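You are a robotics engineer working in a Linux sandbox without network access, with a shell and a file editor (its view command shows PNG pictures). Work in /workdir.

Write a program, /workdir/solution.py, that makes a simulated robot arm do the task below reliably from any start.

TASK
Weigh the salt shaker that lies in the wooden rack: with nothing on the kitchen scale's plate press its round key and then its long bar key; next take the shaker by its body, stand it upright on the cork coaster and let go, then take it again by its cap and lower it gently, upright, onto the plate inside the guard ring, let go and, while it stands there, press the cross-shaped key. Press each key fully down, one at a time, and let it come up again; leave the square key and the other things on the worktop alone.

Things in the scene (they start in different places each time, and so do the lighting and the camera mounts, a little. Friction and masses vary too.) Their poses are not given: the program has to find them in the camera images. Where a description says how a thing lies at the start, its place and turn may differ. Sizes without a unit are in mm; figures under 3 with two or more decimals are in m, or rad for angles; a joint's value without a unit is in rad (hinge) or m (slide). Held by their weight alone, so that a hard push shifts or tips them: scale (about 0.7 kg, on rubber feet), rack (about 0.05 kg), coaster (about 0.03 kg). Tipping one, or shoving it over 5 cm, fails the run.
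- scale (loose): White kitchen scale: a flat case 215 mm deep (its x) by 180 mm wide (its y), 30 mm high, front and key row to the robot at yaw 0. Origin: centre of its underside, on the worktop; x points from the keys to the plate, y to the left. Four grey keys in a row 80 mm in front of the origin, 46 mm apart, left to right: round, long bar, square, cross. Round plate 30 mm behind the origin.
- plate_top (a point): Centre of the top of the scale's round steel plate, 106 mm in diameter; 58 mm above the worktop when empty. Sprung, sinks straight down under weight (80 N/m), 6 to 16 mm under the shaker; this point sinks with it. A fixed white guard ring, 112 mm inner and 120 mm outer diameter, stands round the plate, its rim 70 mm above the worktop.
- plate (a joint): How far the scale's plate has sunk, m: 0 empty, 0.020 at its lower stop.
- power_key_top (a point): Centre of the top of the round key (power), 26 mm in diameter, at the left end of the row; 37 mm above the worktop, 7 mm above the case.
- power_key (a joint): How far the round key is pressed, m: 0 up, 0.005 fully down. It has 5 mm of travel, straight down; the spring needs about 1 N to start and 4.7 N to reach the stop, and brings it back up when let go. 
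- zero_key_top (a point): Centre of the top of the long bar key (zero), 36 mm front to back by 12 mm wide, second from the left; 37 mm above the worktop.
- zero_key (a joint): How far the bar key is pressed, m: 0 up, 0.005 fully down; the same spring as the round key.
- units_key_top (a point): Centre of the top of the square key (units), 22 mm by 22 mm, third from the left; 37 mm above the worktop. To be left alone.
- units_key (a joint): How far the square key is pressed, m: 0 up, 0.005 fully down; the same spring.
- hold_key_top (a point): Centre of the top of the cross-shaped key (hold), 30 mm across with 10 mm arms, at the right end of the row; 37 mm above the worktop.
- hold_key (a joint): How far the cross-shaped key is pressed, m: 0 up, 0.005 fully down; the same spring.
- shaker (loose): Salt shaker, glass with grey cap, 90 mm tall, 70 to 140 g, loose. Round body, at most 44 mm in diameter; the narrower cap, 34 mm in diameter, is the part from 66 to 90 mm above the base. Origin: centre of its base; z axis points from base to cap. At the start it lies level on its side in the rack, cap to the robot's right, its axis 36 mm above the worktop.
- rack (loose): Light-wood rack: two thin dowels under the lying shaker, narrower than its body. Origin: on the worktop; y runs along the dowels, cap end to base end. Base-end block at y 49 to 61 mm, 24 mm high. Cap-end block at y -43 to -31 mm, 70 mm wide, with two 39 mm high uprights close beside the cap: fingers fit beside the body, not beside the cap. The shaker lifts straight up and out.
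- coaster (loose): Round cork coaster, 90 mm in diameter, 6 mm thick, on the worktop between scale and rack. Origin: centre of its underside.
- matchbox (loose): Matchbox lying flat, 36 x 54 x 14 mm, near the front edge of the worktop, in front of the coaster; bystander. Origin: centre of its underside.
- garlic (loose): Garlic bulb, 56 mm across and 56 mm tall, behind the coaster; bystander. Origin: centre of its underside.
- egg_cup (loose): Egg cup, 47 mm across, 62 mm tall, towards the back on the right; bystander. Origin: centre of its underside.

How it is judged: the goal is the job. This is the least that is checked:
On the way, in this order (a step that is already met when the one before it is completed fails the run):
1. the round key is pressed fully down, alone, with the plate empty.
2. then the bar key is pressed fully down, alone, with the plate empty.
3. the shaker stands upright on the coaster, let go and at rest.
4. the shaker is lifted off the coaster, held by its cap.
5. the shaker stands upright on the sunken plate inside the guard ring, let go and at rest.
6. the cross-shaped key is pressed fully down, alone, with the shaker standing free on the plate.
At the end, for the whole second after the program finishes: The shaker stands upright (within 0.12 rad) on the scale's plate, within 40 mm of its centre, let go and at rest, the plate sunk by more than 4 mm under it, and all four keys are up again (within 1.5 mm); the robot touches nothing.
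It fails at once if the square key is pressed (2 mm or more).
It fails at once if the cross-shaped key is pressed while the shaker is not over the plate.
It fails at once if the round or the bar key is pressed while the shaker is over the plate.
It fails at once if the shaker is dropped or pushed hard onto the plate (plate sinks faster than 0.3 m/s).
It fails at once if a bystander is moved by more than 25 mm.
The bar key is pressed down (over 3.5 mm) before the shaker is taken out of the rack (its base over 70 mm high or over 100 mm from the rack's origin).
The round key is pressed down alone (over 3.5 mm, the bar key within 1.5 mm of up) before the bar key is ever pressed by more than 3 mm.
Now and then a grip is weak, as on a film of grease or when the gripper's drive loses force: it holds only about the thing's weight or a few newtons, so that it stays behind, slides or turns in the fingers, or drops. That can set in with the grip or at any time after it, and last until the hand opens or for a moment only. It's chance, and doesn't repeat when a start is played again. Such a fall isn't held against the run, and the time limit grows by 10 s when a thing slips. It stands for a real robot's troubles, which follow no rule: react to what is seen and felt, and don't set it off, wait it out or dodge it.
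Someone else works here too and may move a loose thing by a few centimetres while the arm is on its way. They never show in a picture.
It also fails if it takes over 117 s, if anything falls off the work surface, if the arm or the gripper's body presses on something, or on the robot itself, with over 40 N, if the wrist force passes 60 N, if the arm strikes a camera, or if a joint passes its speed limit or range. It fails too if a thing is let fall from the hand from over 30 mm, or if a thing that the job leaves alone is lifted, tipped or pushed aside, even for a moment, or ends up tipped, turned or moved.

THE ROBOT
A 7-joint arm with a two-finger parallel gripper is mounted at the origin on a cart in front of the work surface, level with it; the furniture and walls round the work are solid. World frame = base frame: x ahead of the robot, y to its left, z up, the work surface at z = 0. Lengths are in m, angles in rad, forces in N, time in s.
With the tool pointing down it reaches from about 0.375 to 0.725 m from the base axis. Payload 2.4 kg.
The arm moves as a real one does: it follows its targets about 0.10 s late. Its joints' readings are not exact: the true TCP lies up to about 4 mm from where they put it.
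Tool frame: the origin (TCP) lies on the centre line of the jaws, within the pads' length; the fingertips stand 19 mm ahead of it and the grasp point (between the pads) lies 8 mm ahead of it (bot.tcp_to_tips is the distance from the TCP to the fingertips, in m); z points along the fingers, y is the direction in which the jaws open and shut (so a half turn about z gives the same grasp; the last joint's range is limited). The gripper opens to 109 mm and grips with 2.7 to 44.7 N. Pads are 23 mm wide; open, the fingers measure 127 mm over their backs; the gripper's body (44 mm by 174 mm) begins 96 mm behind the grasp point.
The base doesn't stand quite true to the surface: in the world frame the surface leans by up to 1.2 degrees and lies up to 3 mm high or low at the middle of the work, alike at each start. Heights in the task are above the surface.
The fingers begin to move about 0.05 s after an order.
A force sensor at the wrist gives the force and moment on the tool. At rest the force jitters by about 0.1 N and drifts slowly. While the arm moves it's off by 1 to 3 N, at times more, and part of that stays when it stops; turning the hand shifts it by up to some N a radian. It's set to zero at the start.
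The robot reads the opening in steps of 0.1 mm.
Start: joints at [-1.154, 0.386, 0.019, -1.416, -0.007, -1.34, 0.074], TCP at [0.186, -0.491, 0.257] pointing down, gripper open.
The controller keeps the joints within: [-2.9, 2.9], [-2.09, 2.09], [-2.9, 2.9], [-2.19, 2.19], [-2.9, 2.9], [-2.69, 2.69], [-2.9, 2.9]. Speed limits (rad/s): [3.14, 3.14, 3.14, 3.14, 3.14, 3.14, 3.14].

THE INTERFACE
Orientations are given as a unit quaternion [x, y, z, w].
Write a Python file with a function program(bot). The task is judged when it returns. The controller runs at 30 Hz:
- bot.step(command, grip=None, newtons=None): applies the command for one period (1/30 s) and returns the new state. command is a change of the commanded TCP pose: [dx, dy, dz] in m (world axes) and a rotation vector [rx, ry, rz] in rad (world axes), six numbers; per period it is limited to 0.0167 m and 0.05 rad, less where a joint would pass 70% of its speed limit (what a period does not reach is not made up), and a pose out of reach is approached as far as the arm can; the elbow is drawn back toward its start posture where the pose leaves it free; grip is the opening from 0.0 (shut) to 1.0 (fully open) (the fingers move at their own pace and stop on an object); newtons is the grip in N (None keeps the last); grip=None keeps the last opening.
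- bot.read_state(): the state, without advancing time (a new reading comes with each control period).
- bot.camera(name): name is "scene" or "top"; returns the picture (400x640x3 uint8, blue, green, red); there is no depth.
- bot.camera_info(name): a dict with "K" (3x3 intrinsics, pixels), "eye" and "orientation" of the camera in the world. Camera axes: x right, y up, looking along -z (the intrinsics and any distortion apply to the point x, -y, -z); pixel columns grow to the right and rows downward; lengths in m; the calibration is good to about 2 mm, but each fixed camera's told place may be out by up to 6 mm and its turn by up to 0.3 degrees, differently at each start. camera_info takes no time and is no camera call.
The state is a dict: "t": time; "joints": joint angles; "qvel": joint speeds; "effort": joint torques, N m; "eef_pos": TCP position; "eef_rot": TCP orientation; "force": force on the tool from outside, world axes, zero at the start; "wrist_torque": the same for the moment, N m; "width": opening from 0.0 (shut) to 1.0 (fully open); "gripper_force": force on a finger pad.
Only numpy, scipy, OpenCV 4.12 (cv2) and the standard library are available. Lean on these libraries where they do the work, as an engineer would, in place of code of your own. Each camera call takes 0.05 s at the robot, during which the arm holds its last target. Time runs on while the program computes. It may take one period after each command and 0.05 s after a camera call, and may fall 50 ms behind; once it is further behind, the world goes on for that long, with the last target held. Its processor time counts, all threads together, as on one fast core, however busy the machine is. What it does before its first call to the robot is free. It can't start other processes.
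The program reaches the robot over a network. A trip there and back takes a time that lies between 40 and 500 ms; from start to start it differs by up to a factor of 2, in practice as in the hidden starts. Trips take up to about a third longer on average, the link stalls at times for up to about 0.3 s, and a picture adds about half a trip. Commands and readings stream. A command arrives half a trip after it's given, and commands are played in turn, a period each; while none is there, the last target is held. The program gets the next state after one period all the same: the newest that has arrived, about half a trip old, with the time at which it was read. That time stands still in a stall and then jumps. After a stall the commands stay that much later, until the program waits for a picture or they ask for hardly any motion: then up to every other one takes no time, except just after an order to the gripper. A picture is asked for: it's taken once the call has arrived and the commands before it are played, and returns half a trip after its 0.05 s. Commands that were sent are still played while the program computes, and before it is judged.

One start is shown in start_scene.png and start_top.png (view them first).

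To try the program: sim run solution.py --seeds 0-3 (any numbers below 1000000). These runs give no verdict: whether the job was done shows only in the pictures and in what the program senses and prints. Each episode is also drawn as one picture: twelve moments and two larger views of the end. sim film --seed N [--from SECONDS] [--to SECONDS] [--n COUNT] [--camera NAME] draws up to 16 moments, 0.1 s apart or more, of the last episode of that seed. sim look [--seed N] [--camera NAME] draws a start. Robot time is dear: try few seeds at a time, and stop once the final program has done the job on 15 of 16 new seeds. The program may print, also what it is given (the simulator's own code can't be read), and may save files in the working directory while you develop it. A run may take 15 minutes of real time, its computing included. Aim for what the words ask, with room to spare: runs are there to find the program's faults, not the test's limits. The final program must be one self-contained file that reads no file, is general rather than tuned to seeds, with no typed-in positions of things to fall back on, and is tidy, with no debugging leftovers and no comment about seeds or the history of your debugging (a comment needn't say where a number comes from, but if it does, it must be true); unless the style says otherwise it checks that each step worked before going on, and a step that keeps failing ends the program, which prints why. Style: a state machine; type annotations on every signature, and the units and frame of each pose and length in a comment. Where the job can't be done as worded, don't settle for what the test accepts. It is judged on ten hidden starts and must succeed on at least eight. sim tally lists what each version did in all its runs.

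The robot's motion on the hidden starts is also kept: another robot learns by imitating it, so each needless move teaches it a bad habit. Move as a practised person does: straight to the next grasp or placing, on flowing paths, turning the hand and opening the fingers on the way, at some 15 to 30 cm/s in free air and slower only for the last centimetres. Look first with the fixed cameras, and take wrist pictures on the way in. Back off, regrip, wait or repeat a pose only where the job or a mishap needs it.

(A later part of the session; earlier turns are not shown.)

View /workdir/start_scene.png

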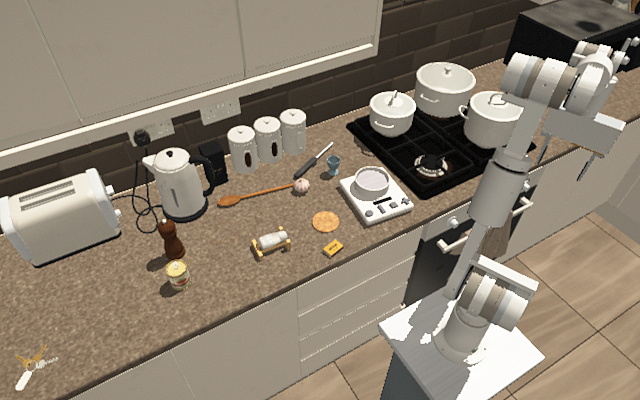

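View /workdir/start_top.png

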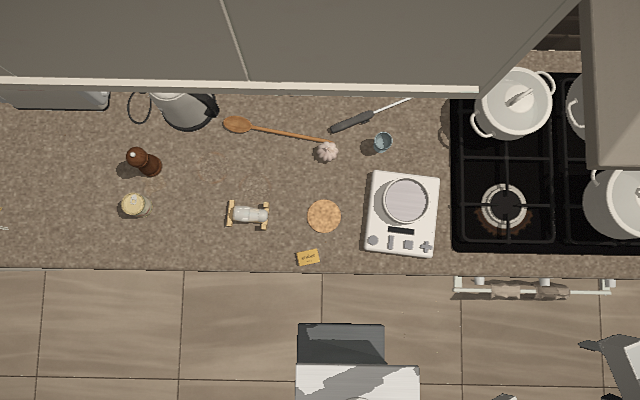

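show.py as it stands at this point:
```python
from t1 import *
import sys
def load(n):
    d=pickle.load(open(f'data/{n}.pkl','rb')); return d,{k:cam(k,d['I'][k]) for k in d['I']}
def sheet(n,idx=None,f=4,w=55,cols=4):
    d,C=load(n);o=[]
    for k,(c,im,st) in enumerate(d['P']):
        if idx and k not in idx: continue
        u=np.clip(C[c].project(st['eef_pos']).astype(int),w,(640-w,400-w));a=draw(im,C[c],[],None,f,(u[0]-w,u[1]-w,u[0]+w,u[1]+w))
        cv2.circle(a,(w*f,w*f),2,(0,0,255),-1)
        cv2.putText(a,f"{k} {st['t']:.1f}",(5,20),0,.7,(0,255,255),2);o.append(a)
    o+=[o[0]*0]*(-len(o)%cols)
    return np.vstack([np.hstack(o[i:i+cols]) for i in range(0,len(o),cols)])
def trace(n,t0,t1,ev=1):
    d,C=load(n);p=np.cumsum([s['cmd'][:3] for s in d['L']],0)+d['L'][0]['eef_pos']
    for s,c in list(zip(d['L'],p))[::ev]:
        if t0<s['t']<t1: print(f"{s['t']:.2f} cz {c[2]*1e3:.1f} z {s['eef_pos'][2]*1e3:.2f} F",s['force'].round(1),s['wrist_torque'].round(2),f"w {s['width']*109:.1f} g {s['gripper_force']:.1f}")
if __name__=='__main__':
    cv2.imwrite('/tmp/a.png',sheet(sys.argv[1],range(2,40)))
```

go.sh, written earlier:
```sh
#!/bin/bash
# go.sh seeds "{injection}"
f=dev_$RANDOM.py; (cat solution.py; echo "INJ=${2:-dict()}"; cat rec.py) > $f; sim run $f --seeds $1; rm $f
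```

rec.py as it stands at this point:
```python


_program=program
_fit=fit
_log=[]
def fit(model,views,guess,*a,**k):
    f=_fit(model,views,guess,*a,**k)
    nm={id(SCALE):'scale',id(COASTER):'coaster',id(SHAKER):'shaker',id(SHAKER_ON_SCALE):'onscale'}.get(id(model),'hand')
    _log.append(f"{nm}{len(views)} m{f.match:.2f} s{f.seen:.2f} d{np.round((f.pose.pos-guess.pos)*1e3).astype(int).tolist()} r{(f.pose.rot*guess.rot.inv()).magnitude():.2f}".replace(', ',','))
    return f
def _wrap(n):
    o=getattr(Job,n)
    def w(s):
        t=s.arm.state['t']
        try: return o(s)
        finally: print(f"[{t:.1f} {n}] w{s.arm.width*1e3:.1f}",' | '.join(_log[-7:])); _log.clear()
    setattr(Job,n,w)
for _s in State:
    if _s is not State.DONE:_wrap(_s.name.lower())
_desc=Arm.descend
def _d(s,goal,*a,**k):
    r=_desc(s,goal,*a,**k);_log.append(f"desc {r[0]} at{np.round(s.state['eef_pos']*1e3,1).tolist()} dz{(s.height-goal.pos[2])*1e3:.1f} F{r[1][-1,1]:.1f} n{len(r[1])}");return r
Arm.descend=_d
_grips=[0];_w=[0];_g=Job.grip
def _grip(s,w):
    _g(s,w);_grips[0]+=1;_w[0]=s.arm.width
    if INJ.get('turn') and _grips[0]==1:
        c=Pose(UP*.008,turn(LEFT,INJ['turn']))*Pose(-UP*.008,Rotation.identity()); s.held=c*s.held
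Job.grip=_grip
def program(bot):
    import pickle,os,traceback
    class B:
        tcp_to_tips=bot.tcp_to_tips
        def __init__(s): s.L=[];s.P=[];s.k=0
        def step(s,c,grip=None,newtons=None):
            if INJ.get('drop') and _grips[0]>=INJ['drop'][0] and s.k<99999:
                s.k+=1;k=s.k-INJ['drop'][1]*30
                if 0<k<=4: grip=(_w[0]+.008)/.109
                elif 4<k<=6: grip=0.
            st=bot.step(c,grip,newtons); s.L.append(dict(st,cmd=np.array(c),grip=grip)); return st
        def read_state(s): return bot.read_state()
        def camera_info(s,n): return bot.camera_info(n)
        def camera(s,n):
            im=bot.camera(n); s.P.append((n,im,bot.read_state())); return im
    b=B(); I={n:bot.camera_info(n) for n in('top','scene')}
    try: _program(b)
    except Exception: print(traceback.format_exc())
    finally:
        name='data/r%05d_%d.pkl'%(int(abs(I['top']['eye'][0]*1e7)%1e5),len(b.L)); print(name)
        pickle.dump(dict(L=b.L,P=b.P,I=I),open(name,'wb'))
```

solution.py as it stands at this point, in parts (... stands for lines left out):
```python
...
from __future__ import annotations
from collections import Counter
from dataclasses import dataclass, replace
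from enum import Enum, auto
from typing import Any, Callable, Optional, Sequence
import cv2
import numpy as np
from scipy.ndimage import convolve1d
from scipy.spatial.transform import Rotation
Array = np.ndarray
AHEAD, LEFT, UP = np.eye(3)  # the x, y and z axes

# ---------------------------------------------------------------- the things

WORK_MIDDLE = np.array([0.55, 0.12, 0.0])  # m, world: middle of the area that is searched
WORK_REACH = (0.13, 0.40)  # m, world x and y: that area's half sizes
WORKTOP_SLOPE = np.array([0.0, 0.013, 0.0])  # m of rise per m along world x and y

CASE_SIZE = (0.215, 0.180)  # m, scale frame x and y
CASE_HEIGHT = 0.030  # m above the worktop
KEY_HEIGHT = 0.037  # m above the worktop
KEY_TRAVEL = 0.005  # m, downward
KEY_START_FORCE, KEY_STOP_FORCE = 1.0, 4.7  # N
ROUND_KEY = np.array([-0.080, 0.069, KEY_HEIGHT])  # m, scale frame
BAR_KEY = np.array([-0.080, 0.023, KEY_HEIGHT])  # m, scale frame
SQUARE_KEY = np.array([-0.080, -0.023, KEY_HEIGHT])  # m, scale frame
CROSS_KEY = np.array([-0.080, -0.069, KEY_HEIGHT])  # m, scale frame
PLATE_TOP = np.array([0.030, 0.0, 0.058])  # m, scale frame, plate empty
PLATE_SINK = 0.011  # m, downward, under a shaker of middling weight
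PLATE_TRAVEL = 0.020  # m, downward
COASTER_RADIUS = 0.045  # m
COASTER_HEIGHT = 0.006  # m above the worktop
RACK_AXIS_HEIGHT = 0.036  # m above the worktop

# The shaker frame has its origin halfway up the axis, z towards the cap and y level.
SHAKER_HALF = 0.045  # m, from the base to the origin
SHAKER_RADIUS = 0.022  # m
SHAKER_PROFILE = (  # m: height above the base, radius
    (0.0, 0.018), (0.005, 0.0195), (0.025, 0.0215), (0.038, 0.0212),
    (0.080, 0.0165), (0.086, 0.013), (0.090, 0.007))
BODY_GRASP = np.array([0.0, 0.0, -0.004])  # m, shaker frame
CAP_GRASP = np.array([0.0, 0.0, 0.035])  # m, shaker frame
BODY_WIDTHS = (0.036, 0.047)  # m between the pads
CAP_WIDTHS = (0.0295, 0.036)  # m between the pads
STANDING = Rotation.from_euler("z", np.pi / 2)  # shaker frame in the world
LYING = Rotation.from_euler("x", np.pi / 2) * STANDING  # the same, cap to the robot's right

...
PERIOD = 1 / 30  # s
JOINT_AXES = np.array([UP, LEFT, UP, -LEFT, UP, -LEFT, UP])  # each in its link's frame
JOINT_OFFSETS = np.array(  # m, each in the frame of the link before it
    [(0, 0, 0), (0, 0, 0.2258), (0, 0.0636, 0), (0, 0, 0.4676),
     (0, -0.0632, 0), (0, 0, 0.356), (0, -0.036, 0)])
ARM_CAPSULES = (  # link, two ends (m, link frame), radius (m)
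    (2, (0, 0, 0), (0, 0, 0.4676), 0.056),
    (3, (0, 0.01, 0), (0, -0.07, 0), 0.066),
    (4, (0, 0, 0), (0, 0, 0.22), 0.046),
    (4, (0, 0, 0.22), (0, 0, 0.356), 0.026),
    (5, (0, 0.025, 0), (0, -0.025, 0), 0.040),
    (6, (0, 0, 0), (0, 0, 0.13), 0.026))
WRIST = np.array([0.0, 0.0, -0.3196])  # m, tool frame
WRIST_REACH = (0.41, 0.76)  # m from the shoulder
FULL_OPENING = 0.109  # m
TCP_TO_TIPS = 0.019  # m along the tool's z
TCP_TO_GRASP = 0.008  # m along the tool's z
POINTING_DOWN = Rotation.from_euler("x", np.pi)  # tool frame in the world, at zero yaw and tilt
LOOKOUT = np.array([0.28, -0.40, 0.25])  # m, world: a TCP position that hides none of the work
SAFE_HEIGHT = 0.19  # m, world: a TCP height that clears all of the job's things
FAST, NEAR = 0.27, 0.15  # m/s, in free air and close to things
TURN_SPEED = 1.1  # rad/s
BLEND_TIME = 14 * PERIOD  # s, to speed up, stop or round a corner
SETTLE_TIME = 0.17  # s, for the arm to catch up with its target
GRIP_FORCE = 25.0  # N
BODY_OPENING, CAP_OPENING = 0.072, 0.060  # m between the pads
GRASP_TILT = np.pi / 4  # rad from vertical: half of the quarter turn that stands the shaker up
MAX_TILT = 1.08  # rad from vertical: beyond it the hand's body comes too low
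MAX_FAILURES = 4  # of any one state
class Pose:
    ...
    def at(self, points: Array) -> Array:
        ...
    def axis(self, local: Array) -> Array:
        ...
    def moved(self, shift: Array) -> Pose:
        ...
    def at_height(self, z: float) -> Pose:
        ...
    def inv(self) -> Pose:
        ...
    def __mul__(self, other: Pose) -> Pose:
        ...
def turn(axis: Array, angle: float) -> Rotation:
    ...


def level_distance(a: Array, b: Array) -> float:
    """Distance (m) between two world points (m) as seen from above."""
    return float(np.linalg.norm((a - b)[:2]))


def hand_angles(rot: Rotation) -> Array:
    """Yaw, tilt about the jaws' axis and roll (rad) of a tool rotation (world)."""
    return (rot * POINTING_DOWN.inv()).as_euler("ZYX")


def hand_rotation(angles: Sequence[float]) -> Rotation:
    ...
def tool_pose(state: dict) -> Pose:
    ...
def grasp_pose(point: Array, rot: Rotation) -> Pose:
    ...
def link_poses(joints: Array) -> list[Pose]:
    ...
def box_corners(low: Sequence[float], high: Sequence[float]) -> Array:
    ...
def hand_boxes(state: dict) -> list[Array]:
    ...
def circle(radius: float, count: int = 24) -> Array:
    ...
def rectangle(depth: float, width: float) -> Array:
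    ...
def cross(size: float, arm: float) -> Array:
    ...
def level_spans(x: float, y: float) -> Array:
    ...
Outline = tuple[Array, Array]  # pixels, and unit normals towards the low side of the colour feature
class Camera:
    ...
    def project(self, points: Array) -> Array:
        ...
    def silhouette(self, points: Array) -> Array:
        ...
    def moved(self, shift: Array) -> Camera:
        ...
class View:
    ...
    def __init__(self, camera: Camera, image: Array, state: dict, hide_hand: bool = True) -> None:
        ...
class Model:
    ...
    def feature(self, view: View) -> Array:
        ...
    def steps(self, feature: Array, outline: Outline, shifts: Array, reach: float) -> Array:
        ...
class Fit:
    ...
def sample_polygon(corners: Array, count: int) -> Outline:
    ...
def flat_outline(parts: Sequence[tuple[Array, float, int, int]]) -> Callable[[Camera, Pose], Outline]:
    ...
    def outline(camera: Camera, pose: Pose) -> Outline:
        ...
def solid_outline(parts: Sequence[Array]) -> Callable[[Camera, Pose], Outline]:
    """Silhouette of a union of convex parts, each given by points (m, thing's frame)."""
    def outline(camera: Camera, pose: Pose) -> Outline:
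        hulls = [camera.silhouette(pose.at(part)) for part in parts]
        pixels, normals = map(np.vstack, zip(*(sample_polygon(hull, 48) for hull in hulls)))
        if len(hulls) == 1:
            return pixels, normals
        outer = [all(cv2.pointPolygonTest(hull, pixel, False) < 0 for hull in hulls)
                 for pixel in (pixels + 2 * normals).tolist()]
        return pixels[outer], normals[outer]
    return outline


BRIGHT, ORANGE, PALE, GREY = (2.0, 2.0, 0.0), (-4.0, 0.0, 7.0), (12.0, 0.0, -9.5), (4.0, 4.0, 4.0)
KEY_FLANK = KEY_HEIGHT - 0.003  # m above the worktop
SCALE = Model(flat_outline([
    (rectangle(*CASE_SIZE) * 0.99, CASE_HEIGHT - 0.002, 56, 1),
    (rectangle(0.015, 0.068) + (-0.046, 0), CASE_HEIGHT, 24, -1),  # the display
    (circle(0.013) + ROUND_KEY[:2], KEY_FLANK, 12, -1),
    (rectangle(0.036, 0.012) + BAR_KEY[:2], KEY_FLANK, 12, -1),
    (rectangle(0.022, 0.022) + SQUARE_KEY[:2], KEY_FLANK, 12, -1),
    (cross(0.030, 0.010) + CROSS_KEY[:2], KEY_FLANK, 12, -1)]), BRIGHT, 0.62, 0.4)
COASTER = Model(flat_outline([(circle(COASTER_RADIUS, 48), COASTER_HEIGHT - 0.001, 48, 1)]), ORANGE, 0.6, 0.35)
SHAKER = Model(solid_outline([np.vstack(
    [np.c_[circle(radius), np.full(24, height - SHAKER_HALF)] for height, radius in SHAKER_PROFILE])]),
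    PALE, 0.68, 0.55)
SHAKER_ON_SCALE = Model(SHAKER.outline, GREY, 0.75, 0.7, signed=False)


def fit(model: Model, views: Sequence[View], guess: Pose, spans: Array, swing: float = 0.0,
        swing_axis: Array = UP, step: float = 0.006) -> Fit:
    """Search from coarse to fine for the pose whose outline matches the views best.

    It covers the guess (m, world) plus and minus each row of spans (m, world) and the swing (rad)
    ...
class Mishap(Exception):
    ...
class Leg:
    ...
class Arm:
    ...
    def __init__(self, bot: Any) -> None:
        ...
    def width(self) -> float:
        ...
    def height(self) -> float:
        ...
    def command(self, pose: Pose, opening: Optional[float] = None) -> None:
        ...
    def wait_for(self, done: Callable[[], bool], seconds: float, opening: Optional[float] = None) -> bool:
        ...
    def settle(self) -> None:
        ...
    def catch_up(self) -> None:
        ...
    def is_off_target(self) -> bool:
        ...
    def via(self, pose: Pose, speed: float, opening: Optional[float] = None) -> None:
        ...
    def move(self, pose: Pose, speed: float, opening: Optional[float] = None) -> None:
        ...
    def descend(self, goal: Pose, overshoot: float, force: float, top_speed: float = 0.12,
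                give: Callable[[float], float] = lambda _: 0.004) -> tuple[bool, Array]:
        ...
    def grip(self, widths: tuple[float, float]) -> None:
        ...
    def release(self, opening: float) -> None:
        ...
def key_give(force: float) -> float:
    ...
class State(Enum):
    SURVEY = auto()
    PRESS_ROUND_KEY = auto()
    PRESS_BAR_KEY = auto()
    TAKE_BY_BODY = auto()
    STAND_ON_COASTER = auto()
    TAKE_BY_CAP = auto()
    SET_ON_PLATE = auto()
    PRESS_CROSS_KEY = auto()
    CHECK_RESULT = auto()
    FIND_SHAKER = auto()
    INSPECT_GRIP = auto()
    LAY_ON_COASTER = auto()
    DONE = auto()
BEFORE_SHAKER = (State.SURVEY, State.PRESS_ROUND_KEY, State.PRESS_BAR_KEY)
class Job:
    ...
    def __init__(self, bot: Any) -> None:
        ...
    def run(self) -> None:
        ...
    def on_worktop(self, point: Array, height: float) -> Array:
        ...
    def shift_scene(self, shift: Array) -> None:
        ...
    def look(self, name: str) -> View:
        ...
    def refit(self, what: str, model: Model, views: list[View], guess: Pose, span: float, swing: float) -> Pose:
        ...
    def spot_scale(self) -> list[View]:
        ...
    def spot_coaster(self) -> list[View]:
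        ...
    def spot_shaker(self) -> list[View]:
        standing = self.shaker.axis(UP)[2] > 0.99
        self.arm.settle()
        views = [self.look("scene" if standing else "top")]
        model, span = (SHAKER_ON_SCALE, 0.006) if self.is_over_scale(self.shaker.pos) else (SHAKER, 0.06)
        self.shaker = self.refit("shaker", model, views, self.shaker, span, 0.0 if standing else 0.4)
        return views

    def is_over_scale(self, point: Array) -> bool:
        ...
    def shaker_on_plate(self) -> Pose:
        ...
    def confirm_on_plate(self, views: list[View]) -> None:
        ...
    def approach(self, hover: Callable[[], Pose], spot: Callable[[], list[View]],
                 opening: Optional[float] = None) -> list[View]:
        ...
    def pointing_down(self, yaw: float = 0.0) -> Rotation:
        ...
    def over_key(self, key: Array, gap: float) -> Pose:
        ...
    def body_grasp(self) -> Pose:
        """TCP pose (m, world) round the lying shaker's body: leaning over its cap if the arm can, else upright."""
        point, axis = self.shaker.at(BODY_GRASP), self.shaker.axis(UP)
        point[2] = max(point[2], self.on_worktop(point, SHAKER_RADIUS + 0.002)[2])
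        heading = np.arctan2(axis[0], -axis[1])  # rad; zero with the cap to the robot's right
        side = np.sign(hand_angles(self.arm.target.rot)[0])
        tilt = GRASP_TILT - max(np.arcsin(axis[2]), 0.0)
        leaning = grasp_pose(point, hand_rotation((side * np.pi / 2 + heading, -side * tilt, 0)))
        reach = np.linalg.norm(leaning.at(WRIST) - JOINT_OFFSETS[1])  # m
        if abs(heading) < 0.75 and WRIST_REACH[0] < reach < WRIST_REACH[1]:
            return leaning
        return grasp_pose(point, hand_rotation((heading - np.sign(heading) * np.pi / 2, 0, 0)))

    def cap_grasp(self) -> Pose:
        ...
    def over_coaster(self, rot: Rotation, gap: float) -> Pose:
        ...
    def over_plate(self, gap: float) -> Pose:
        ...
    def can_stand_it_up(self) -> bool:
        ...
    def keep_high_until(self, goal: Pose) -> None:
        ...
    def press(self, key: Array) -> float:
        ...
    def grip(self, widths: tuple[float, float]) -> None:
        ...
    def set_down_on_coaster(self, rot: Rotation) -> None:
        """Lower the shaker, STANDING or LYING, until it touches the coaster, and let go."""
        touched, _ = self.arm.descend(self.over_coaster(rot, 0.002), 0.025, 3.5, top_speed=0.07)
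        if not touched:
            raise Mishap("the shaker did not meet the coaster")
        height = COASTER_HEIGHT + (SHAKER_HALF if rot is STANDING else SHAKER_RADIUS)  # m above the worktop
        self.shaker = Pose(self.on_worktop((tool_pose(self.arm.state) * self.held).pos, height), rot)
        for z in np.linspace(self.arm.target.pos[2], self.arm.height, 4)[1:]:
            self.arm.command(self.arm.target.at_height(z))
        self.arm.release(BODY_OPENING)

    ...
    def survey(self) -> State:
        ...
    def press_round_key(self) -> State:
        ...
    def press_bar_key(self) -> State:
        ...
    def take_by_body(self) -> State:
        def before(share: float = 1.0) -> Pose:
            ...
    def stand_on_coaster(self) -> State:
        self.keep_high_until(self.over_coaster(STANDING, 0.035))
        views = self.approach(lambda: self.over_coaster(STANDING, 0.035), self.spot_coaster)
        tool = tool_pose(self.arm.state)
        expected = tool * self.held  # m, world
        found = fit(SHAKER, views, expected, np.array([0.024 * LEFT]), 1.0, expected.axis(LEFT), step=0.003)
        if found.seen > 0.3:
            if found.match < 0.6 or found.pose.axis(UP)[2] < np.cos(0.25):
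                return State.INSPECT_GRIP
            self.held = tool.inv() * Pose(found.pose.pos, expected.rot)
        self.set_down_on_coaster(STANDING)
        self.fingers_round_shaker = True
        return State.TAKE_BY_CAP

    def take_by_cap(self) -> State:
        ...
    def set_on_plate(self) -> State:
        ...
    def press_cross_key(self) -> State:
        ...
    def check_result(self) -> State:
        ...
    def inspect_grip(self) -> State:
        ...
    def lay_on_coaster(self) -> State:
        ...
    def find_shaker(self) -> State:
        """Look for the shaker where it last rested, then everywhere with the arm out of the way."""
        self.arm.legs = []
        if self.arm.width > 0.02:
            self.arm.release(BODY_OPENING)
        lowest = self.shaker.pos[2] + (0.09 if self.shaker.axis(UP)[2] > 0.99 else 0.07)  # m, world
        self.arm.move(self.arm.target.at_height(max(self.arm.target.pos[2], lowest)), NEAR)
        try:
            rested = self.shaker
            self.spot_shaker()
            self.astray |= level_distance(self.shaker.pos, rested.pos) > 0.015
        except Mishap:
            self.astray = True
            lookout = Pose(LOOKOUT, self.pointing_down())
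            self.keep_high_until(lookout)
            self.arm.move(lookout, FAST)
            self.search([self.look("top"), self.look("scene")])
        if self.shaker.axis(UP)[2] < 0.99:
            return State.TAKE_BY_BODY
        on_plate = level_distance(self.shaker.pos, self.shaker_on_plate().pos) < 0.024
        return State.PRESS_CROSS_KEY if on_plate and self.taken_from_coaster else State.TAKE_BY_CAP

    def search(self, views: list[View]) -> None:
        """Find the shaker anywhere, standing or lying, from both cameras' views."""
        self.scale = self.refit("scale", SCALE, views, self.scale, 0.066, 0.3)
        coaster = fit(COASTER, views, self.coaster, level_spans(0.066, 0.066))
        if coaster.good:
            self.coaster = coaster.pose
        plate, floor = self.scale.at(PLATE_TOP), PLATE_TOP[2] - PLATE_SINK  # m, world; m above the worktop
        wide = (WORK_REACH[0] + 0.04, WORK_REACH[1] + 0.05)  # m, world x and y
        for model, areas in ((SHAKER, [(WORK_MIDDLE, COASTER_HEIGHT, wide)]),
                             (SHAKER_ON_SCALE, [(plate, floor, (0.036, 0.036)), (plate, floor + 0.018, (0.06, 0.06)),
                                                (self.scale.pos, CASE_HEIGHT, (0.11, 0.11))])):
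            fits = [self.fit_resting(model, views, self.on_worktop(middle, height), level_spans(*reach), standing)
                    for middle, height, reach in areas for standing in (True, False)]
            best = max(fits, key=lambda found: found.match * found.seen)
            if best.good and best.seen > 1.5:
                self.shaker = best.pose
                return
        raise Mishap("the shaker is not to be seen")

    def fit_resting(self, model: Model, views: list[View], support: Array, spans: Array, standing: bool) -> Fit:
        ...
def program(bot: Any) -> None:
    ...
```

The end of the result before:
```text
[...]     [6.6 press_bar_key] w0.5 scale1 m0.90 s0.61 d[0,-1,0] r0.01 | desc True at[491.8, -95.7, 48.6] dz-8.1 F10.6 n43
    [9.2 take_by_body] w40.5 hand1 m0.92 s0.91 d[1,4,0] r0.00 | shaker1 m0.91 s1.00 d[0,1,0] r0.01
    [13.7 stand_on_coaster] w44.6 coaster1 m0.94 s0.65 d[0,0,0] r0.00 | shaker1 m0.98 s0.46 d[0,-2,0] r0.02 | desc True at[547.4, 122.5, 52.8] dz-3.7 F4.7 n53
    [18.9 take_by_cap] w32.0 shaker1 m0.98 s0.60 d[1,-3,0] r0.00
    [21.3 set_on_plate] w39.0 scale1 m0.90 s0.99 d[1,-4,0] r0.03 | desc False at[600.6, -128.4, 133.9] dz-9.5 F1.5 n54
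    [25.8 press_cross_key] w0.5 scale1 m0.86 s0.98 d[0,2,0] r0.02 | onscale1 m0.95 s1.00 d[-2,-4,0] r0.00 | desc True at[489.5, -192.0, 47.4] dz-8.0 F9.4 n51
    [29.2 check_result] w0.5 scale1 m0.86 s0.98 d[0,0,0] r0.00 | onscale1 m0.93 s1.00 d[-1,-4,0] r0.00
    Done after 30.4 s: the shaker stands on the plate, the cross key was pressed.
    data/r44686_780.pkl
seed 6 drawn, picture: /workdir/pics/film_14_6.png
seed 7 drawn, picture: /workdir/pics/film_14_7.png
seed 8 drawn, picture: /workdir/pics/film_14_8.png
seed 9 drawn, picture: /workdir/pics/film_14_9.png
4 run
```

```bash
cd /workdir; python3 - <<'E'
s=open('solution.py').read()
def rep(a,b):
    global s
    assert s.count(a)==1,(a,s.count(a)); s=s.replace(a,b)
rep("BODY_GRASP = np.array([0.0, 0.0, -0.004])","BODY_GRASP = np.array([0.0, 0.0, -0.006])")
rep("""        point[2] = max(point[2], self.on_worktop(point, SHAKER_RADIUS + 0.002)[2])""","""        point[2] = max(point[2] - 0.005, self.on_worktop(point, SHAKER_RADIUS)[2])  # deep, tips off the worktop""")
open('solution.py','w').write(s)
E
./go.sh 10 "dict(drop=(1,1.1))" > /tmp/o1 & ./go.sh 11 "dict(drop=(2,0.9))" >/tmp/o2 & wait;  ./go.sh 12 "dict(turn=0.6)" > /tmp/o3; cat /tmp/o[123] | grep -v -e survey -e press_round -e press_bar
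```

```text
seed 10: ran (45.8 s, 0.98 s of it while the program computed)
  peaks (forces smoothed over 0.04 s; joint_speed as a share of its limit): {'wrist_N': 16.52, 'joint_speed': 0.46}
  printed:
    [7.8 take_by_body] w41.5 hand1 m0.91 s0.92 d[-1,1,0] r0.00 | shaker1 m0.92 s1.00 d[0,0,0] r0.00
    [12.1 stand_on_coaster] w13.0 
    14.0 s, STAND_ON_COASTER: the shaker slipped out of the fingers
    [14.0 find_shaker] w0.5 shaker2 m0.73 s2.00 d[152,-20,0] r0.00 | shaker2 m0.73 s2.00 d[-1,1,4] r0.00 | shaker2 m0.93 s2.00 d[-41,78,1] r0.02 | shaker2 m0.97 s2.00 d[2,-1,-6] r0.10 | shaker2 m0.97 s2.00 d[0,0,0] r0.01 | shaker2 m0.78 s2.00 d[2,5,-5] r0.24 | shaker2 m0.86 s2.00 d[3,-1,-4] r0.15
    [19.2 take_by_body] w41.8 shaker1 m0.96 s1.00 d[0,-1,0] r0.01 | desc False at[511.0, 196.7, 31.6] dz-13.1 F-0.3 n63
    [26.9 stand_on_coaster] w45.8 coaster1 m0.95 s0.65 d[0,1,0] r0.00 | shaker1 m1.00 s0.54 d[0,-2,0] r0.00 | desc True at[515.7, 110.3, 45.9] dz-7.0 F7.7 n58
    [33.3 take_by_cap] w31.7 shaker1 m0.99 s0.62 d[1,-3,0] r0.00
    [35.7 set_on_plate] w36.7 scale1 m0.83 s0.97 d[0,-1,0] r0.02 | desc False at[545.5, -123.4, 134.3] dz-9.4 F1.1 n48
    [39.7 press_cross_key] w0.5 scale1 m0.76 s1.00 d[1,-1,0] r0.00 | onscale1 m0.92 s1.00 d[-2,0,0] r0.00 | desc True at[449.0, -209.5, 47.5] dz-8.2 F9.9 n47
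    [43.2 check_result] w0.5 scale1 m0.76 s0.98 d[0,0,0] r0.00 | onscale1 m0.92 s1.00 d[-2,0,0] r0.00
    Done after 44.4 s: the shaker stands on the plate, the cross key was pressed.
    data/r95368_1153.pkl
seed 10 drawn, picture: /workdir/pics/film_15_10.png
1 run
seed 11: ran (75.51 s, 1.07 s of it while the program computed)
  peaks (forces smoothed over 0.04 s; joint_speed as a share of its limit): {'wrist_N': 22.67, 'joint_speed': 0.42}
  printed:
    [10.6 take_by_body] w41.9 hand1 m0.93 s0.96 d[-8,-1,0] r0.00 | shaker1 m0.99 s1.00 d[0,0,0] r0.00
    [15.6 stand_on_coaster] w46.7 coaster1 m0.96 s0.50 d[0,0,0] r0.00 | shaker1 m1.00 s0.54 d[0,-3,0] r0.00 | desc True at[532.0, 37.9, 45.0] dz-8.7 F4.2 n71
    [21.4 take_by_cap] w32.2 shaker1 m1.00 s0.65 d[-2,0,0] r0.00
    [23.9 set_on_plate] w3.6 
    25.6 s, SET_ON_PLATE: the shaker slipped out of the fingers
    [25.6 find_shaker] w0.5 shaker2 m0.65 s2.00 d[158,4,0] r0.00 | shaker2 m0.62 s2.00 d[-1,1,4] r0.00 | shaker2 m0.88 s2.00 d[7,-9,0] r2.25 | shaker2 m0.91 s2.00 d[2,-1,-8] r0.12 | shaker2 m0.91 s2.00 d[0,0,0] r0.01 | shaker2 m0.81 s2.00 d[-2,-5,-7] r0.23 | shaker2 m0.80 s2.00 d[1,-1,-1] r0.08
    [31.2 take_by_body] w41.8 shaker1 m0.83 s0.15 d[14,-4,0] r0.30 | shaker2 m0.90 s0.96 d[1,0,0] r0.06 | desc False at[554.4, 106.8, 32.7] dz-13.4 F-0.3 n86
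    [40.2 lay_on_coaster] w46.7 coaster1 m0.54 s0.35 d[-1,1,0] r0.00 | coaster2 m0.70 s1.19 d[-1,0,0] r0.00 | desc True at[530.0, 36.1, 37.2] dz-1.2 F3.8 n64
    [47.9 take_by_body] w41.9 shaker1 m0.95 s1.00 d[-2,-1,0] r0.00 | desc False at[528.4, 27.1, 30.6] dz-13.1 F-0.1 n97
    [56.0 stand_on_coaster] w45.8 coaster1 m0.95 s0.48 d[1,0,0] r0.00 | shaker1 m1.00 s0.50 d[0,-3,0] r0.06 | desc True at[530.2, 28.7, 43.3] dz-8.0 F4.3 n64
    [61.6 take_by_cap] w32.2 shaker1 m1.00 s0.62 d[-2,1,0] r0.00
    [64.0 set_on_plate] w36.1 scale1 m0.92 s0.98 d[0,0,0] r0.00 | desc False at[557.4, 246.0, 138.9] dz-9.5 F1.3 n57
    [68.8 press_cross_key] w0.5 scale1 m0.87 s0.89 d[0,0,0] r0.00 | onscale1 m0.93 s1.00 d[-5,3,0] r0.00 | desc True at[434.7, 203.5, 53.3] dz-8.0 F10.9 n59
    [72.8 check_result] w0.5 scale1 m0.87 s0.89 d[0,0,0] r0.00 | onscale1 m0.93 s1.00 d[-5,3,0] r0.00
    Done after 74.0 s: the shaker stands on the plate, the cross key was pressed.
    data/r75530_1890.pkl
seed 11 drawn, picture: /workdir/pics/film_16_11.png
1 run
seed 12: ran (47.98 s, 0.64 s of it while the program computed)
  peaks (forces smoothed over 0.04 s; joint_speed as a share of its limit): {'wrist_N': 18.85, 'joint_speed': 0.41}
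  printed:
    [7.9 take_by_body] w41.5 hand1 m0.92 s0.91 d[-1,1,0] r0.00 | shaker1 m0.93 s1.00 d[0,1,0] r0.00
    [12.3 stand_on_coaster] w47.4 coaster1 m0.83 s0.38 d[0,-1,0] r0.00 | shaker1 m0.98 s0.44 d[0,-18,0] r0.05 | desc True at[508.6, 114.1, 53.6] dz-3.0 F3.7 n39
    [16.3 take_by_cap] w72.0 shaker1 m0.48 s0.79 d[-55,-10,0] r0.00 | shaker2 m0.62 s1.35 d[8,-76,-1] r0.00
    17.8 s, TAKE_BY_CAP: the shaker is not where it was (match 0.62, 1.35 in view)
    [17.8 find_shaker] w72.0 shaker2 m0.68 s2.00 d[149,-20,0] r0.00 | shaker2 m0.69 s2.00 d[-1,0,1] r0.00 | shaker2 m0.77 s2.00 d[-40,-78,-1] r0.08 | shaker2 m0.75 s2.00 d[-1,-1,1] r0.10 | shaker2 m0.94 s2.00 d[3,4,-1] r0.08 | shaker2 m0.66 s2.00 d[-1,8,-2] r0.29 | shaker2 m0.82 s2.00 d[4,1,-3] r0.26
    [22.8 take_by_body] w41.3 shaker1 m0.80 s1.00 d[1,-3,0] r0.07 | desc False at[513.1, 41.8, 29.7] dz-13.4 F0.3 n66
    [29.7 stand_on_coaster] w47.2 coaster1 m0.93 s0.67 d[0,-1,0] r0.00 | shaker1 m1.00 s0.50 d[0,-6,0] r0.08 | desc True at[508.6, 107.5, 51.9] dz-1.6 F4.2 n39
    [35.4 take_by_cap] w31.9 shaker1 m0.97 s0.62 d[3,4,0] r0.00
    [37.9 set_on_plate] w37.9 scale1 m0.91 s1.00 d[1,-1,0] r0.00 | desc False at[583.6, -126.5, 134.4] dz-9.2 F1.6 n46
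    [41.9 press_cross_key] w0.5 scale1 m0.90 s0.98 d[1,0,0] r0.00 | onscale1 m0.94 s1.00 d[-2,11,0] r0.00 | desc True at[464.5, -175.5, 47.8] dz-8.0 F10.1 n47
    [45.4 check_result] w0.5 scale1 m0.91 s0.97 d[-1,0,0] r0.00 | onscale1 m0.94 s1.00 d[-1,11,0] r0.00
    Done after 46.5 s: the shaker stands on the plate, the cross key was pressed.
    data/r15076_1207.pkl
seed 12 drawn, picture: /workdir/pics/film_17_12.png
1 run
```

```bash
cd /workdir; python3 -c "
from show import *
cv2.imwrite('/tmp/a.png',sheet('r15076_1207',range(5,9),6,38))"
```

View /tmp/a.png

View /workdir/pics/film_16_11.png

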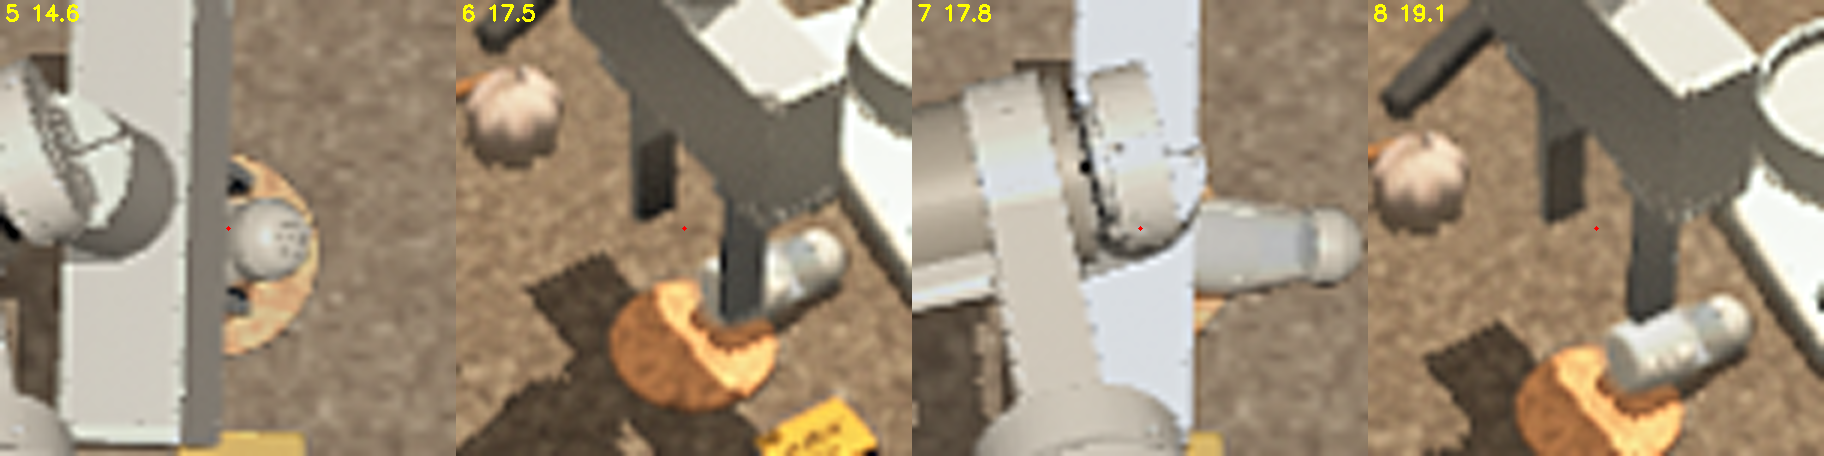

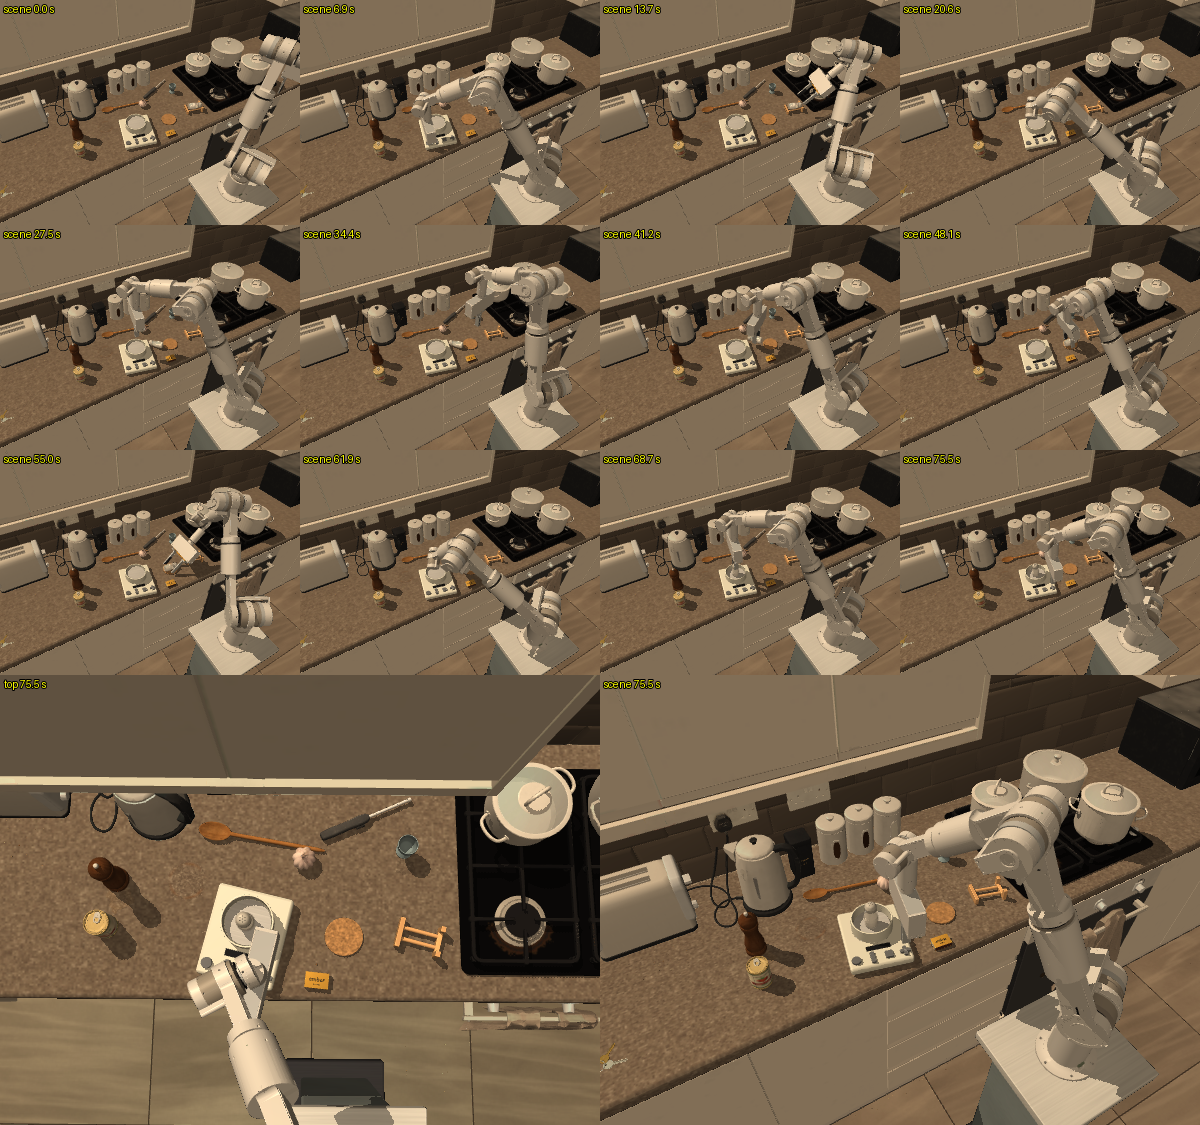

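```bash
cd /workdir; python3 - <<'E'
s=open('solution.py').read()
def rep(a,b):
    global s
    assert s.count(a)==1,(a,s.count(a)); s=s.replace(a,b)
rep("np.array([0.0, 0.013, 0.0])  # m of rise per m along world x and y","np.array([-0.007, 0.0137, 0.0])  # m of rise per m along world x and y: the base's lean")
rep("""SHAKER_ON_SCALE = Model(SHAKER.outline, GREY, 0.75, 0.7, signed=False)
""","""SHAKER_FOR_SURE = replace(SHAKER, min_match=0.82)  # strict enough to turn down the garlic and the egg cup
SHAKER_ON_SCALE = Model(SHAKER.outline, GREY, 0.78, 0.7, signed=False)
""")
rep("""        standing = self.shaker.axis(UP)[2] > 0.99
        self.arm.settle()
        views = [self.look("scene" if standing else "top")]
        model, span = (SHAKER_ON_SCALE, 0.006) if self.is_over_scale(self.shaker.pos) else (SHAKER, 0.06)
        self.shaker = self.refit("shaker", model, views, self.shaker, span, 0.0 if standing else 0.4)
        return views
""","""        standing = is_upright(self.shaker)
        self.arm.settle()
        views = [self.look("scene" if standing else "top")]
        if self.is_over_scale(self.shaker.pos):
            return views  # in the hand's shadow, white on white, the earlier fit is the better one
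        model, swing = (SHAKER_FOR_SURE, 0.0) if standing else (SHAKER, 0.4)
        self.shaker = self.refit("shaker", model, views, self.shaker, 0.06, swing)
        return views
""")
rep('''def hand_angles(''','''def is_upright(pose: Pose) -> bool:
    """Whether a frame (m, world) has its z axis within 0.25 rad of vertical."""
    return bool(pose.axis(UP)[2] > np.cos(0.25))


def hand_angles(''')
rep("""            if found.match < 0.6 or found.pose.axis(UP)[2] < np.cos(0.25):""","""            slide = level_distance(found.pose.pos, expected.pos)  # m
            if found.match < 0.75 or slide > 0.011 or not is_upright(found.pose):""")
rep('''        """Lower the shaker, STANDING or LYING, until it touches the coaster, and let go."""
        touched, _ = self.arm.descend(self.over_coaster(rot, 0.002), 0.025, 3.5, top_speed=0.07)
        if not touched:
            raise Mishap("the shaker did not meet the coaster")
''','''        """Lower the shaker, STANDING or LYING, onto the coaster and let go; the next look checks it.

        If no touch is felt, the grip is so weak that the fingers have slid down the resting shaker.
        """
        self.arm.descend(self.over_coaster(rot, -0.001), 0.018, 3.5, top_speed=0.07)
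''')
a=s.index("        lowest = self.shaker.pos[2]");b=s.index("        on_plate = level_distance")
s=s[:a]+'''        lowest = self.shaker.pos[2] + (0.09 if is_upright(self.shaker) else 0.07)  # m, world
        self.arm.move(self.arm.target.at_height(max(self.arm.target.pos[2], lowest)), NEAR)
        self.arm.settle()
        nearby = fit(SHAKER_FOR_SURE, [self.look("top"), self.look("scene")], self.shaker,
                     level_spans(0.012, 0.012), 0.0 if is_upright(self.shaker) else 0.2)
        if nearby.good and self.failures.total() < MAX_FAILURES - 1 and not self.is_over_scale(nearby.pose.pos):
            self.shaker = nearby.pose
        else:
            self.astray = True
            lookout = Pose(LOOKOUT, self.pointing_down())
            self.keep_high_until(lookout)
            self.arm.move(lookout, FAST)
            self.search([self.look("top"), self.look("scene")])
        if not is_upright(self.shaker):
            return State.TAKE_BY_BODY
'''+s[b:]
rep("((SHAKER, [(WORK_MIDDLE","((SHAKER_FOR_SURE, [(WORK_MIDDLE")
open('solution.py','w').write(s)
r=open('rec.py').read()
r=r.replace("id(SHAKER):'shaker'","id(SHAKER):'shaker',id(SHAKER_FOR_SURE):'sure'")
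r=r.replace("""c=Pose(UP*.008,turn(LEFT,INJ['turn']))*""","""c=Pose(UP*.008,turn(LEFT,INJ['turn']))*""")
r=r.replace("Job.grip=_grip","""Job.grip=_grip
_bg=Job.body_grasp
def _b(s):
    p=_bg(s)
    if INJ.get('turn') and _grips[0]==0: p=p*Pose(UP*.008,turn(LEFT,INJ['turn']))*Pose(-UP*.008,Rotation.identity())
    return p
Job.body_grasp=_b""")
open('rec.py','w').write(r)
E
python3 -c "
from solution import *
for t in(.5,-.5): print(t,hand_angles(hand_rotation((-1.57,.785,0))*turn(LEFT,t)))"
```

```text
0.5 [-1.57   0.285  0.   ]
-0.5 [-1.57000000e+00  1.28500000e+00 -1.11022302e-16]
```

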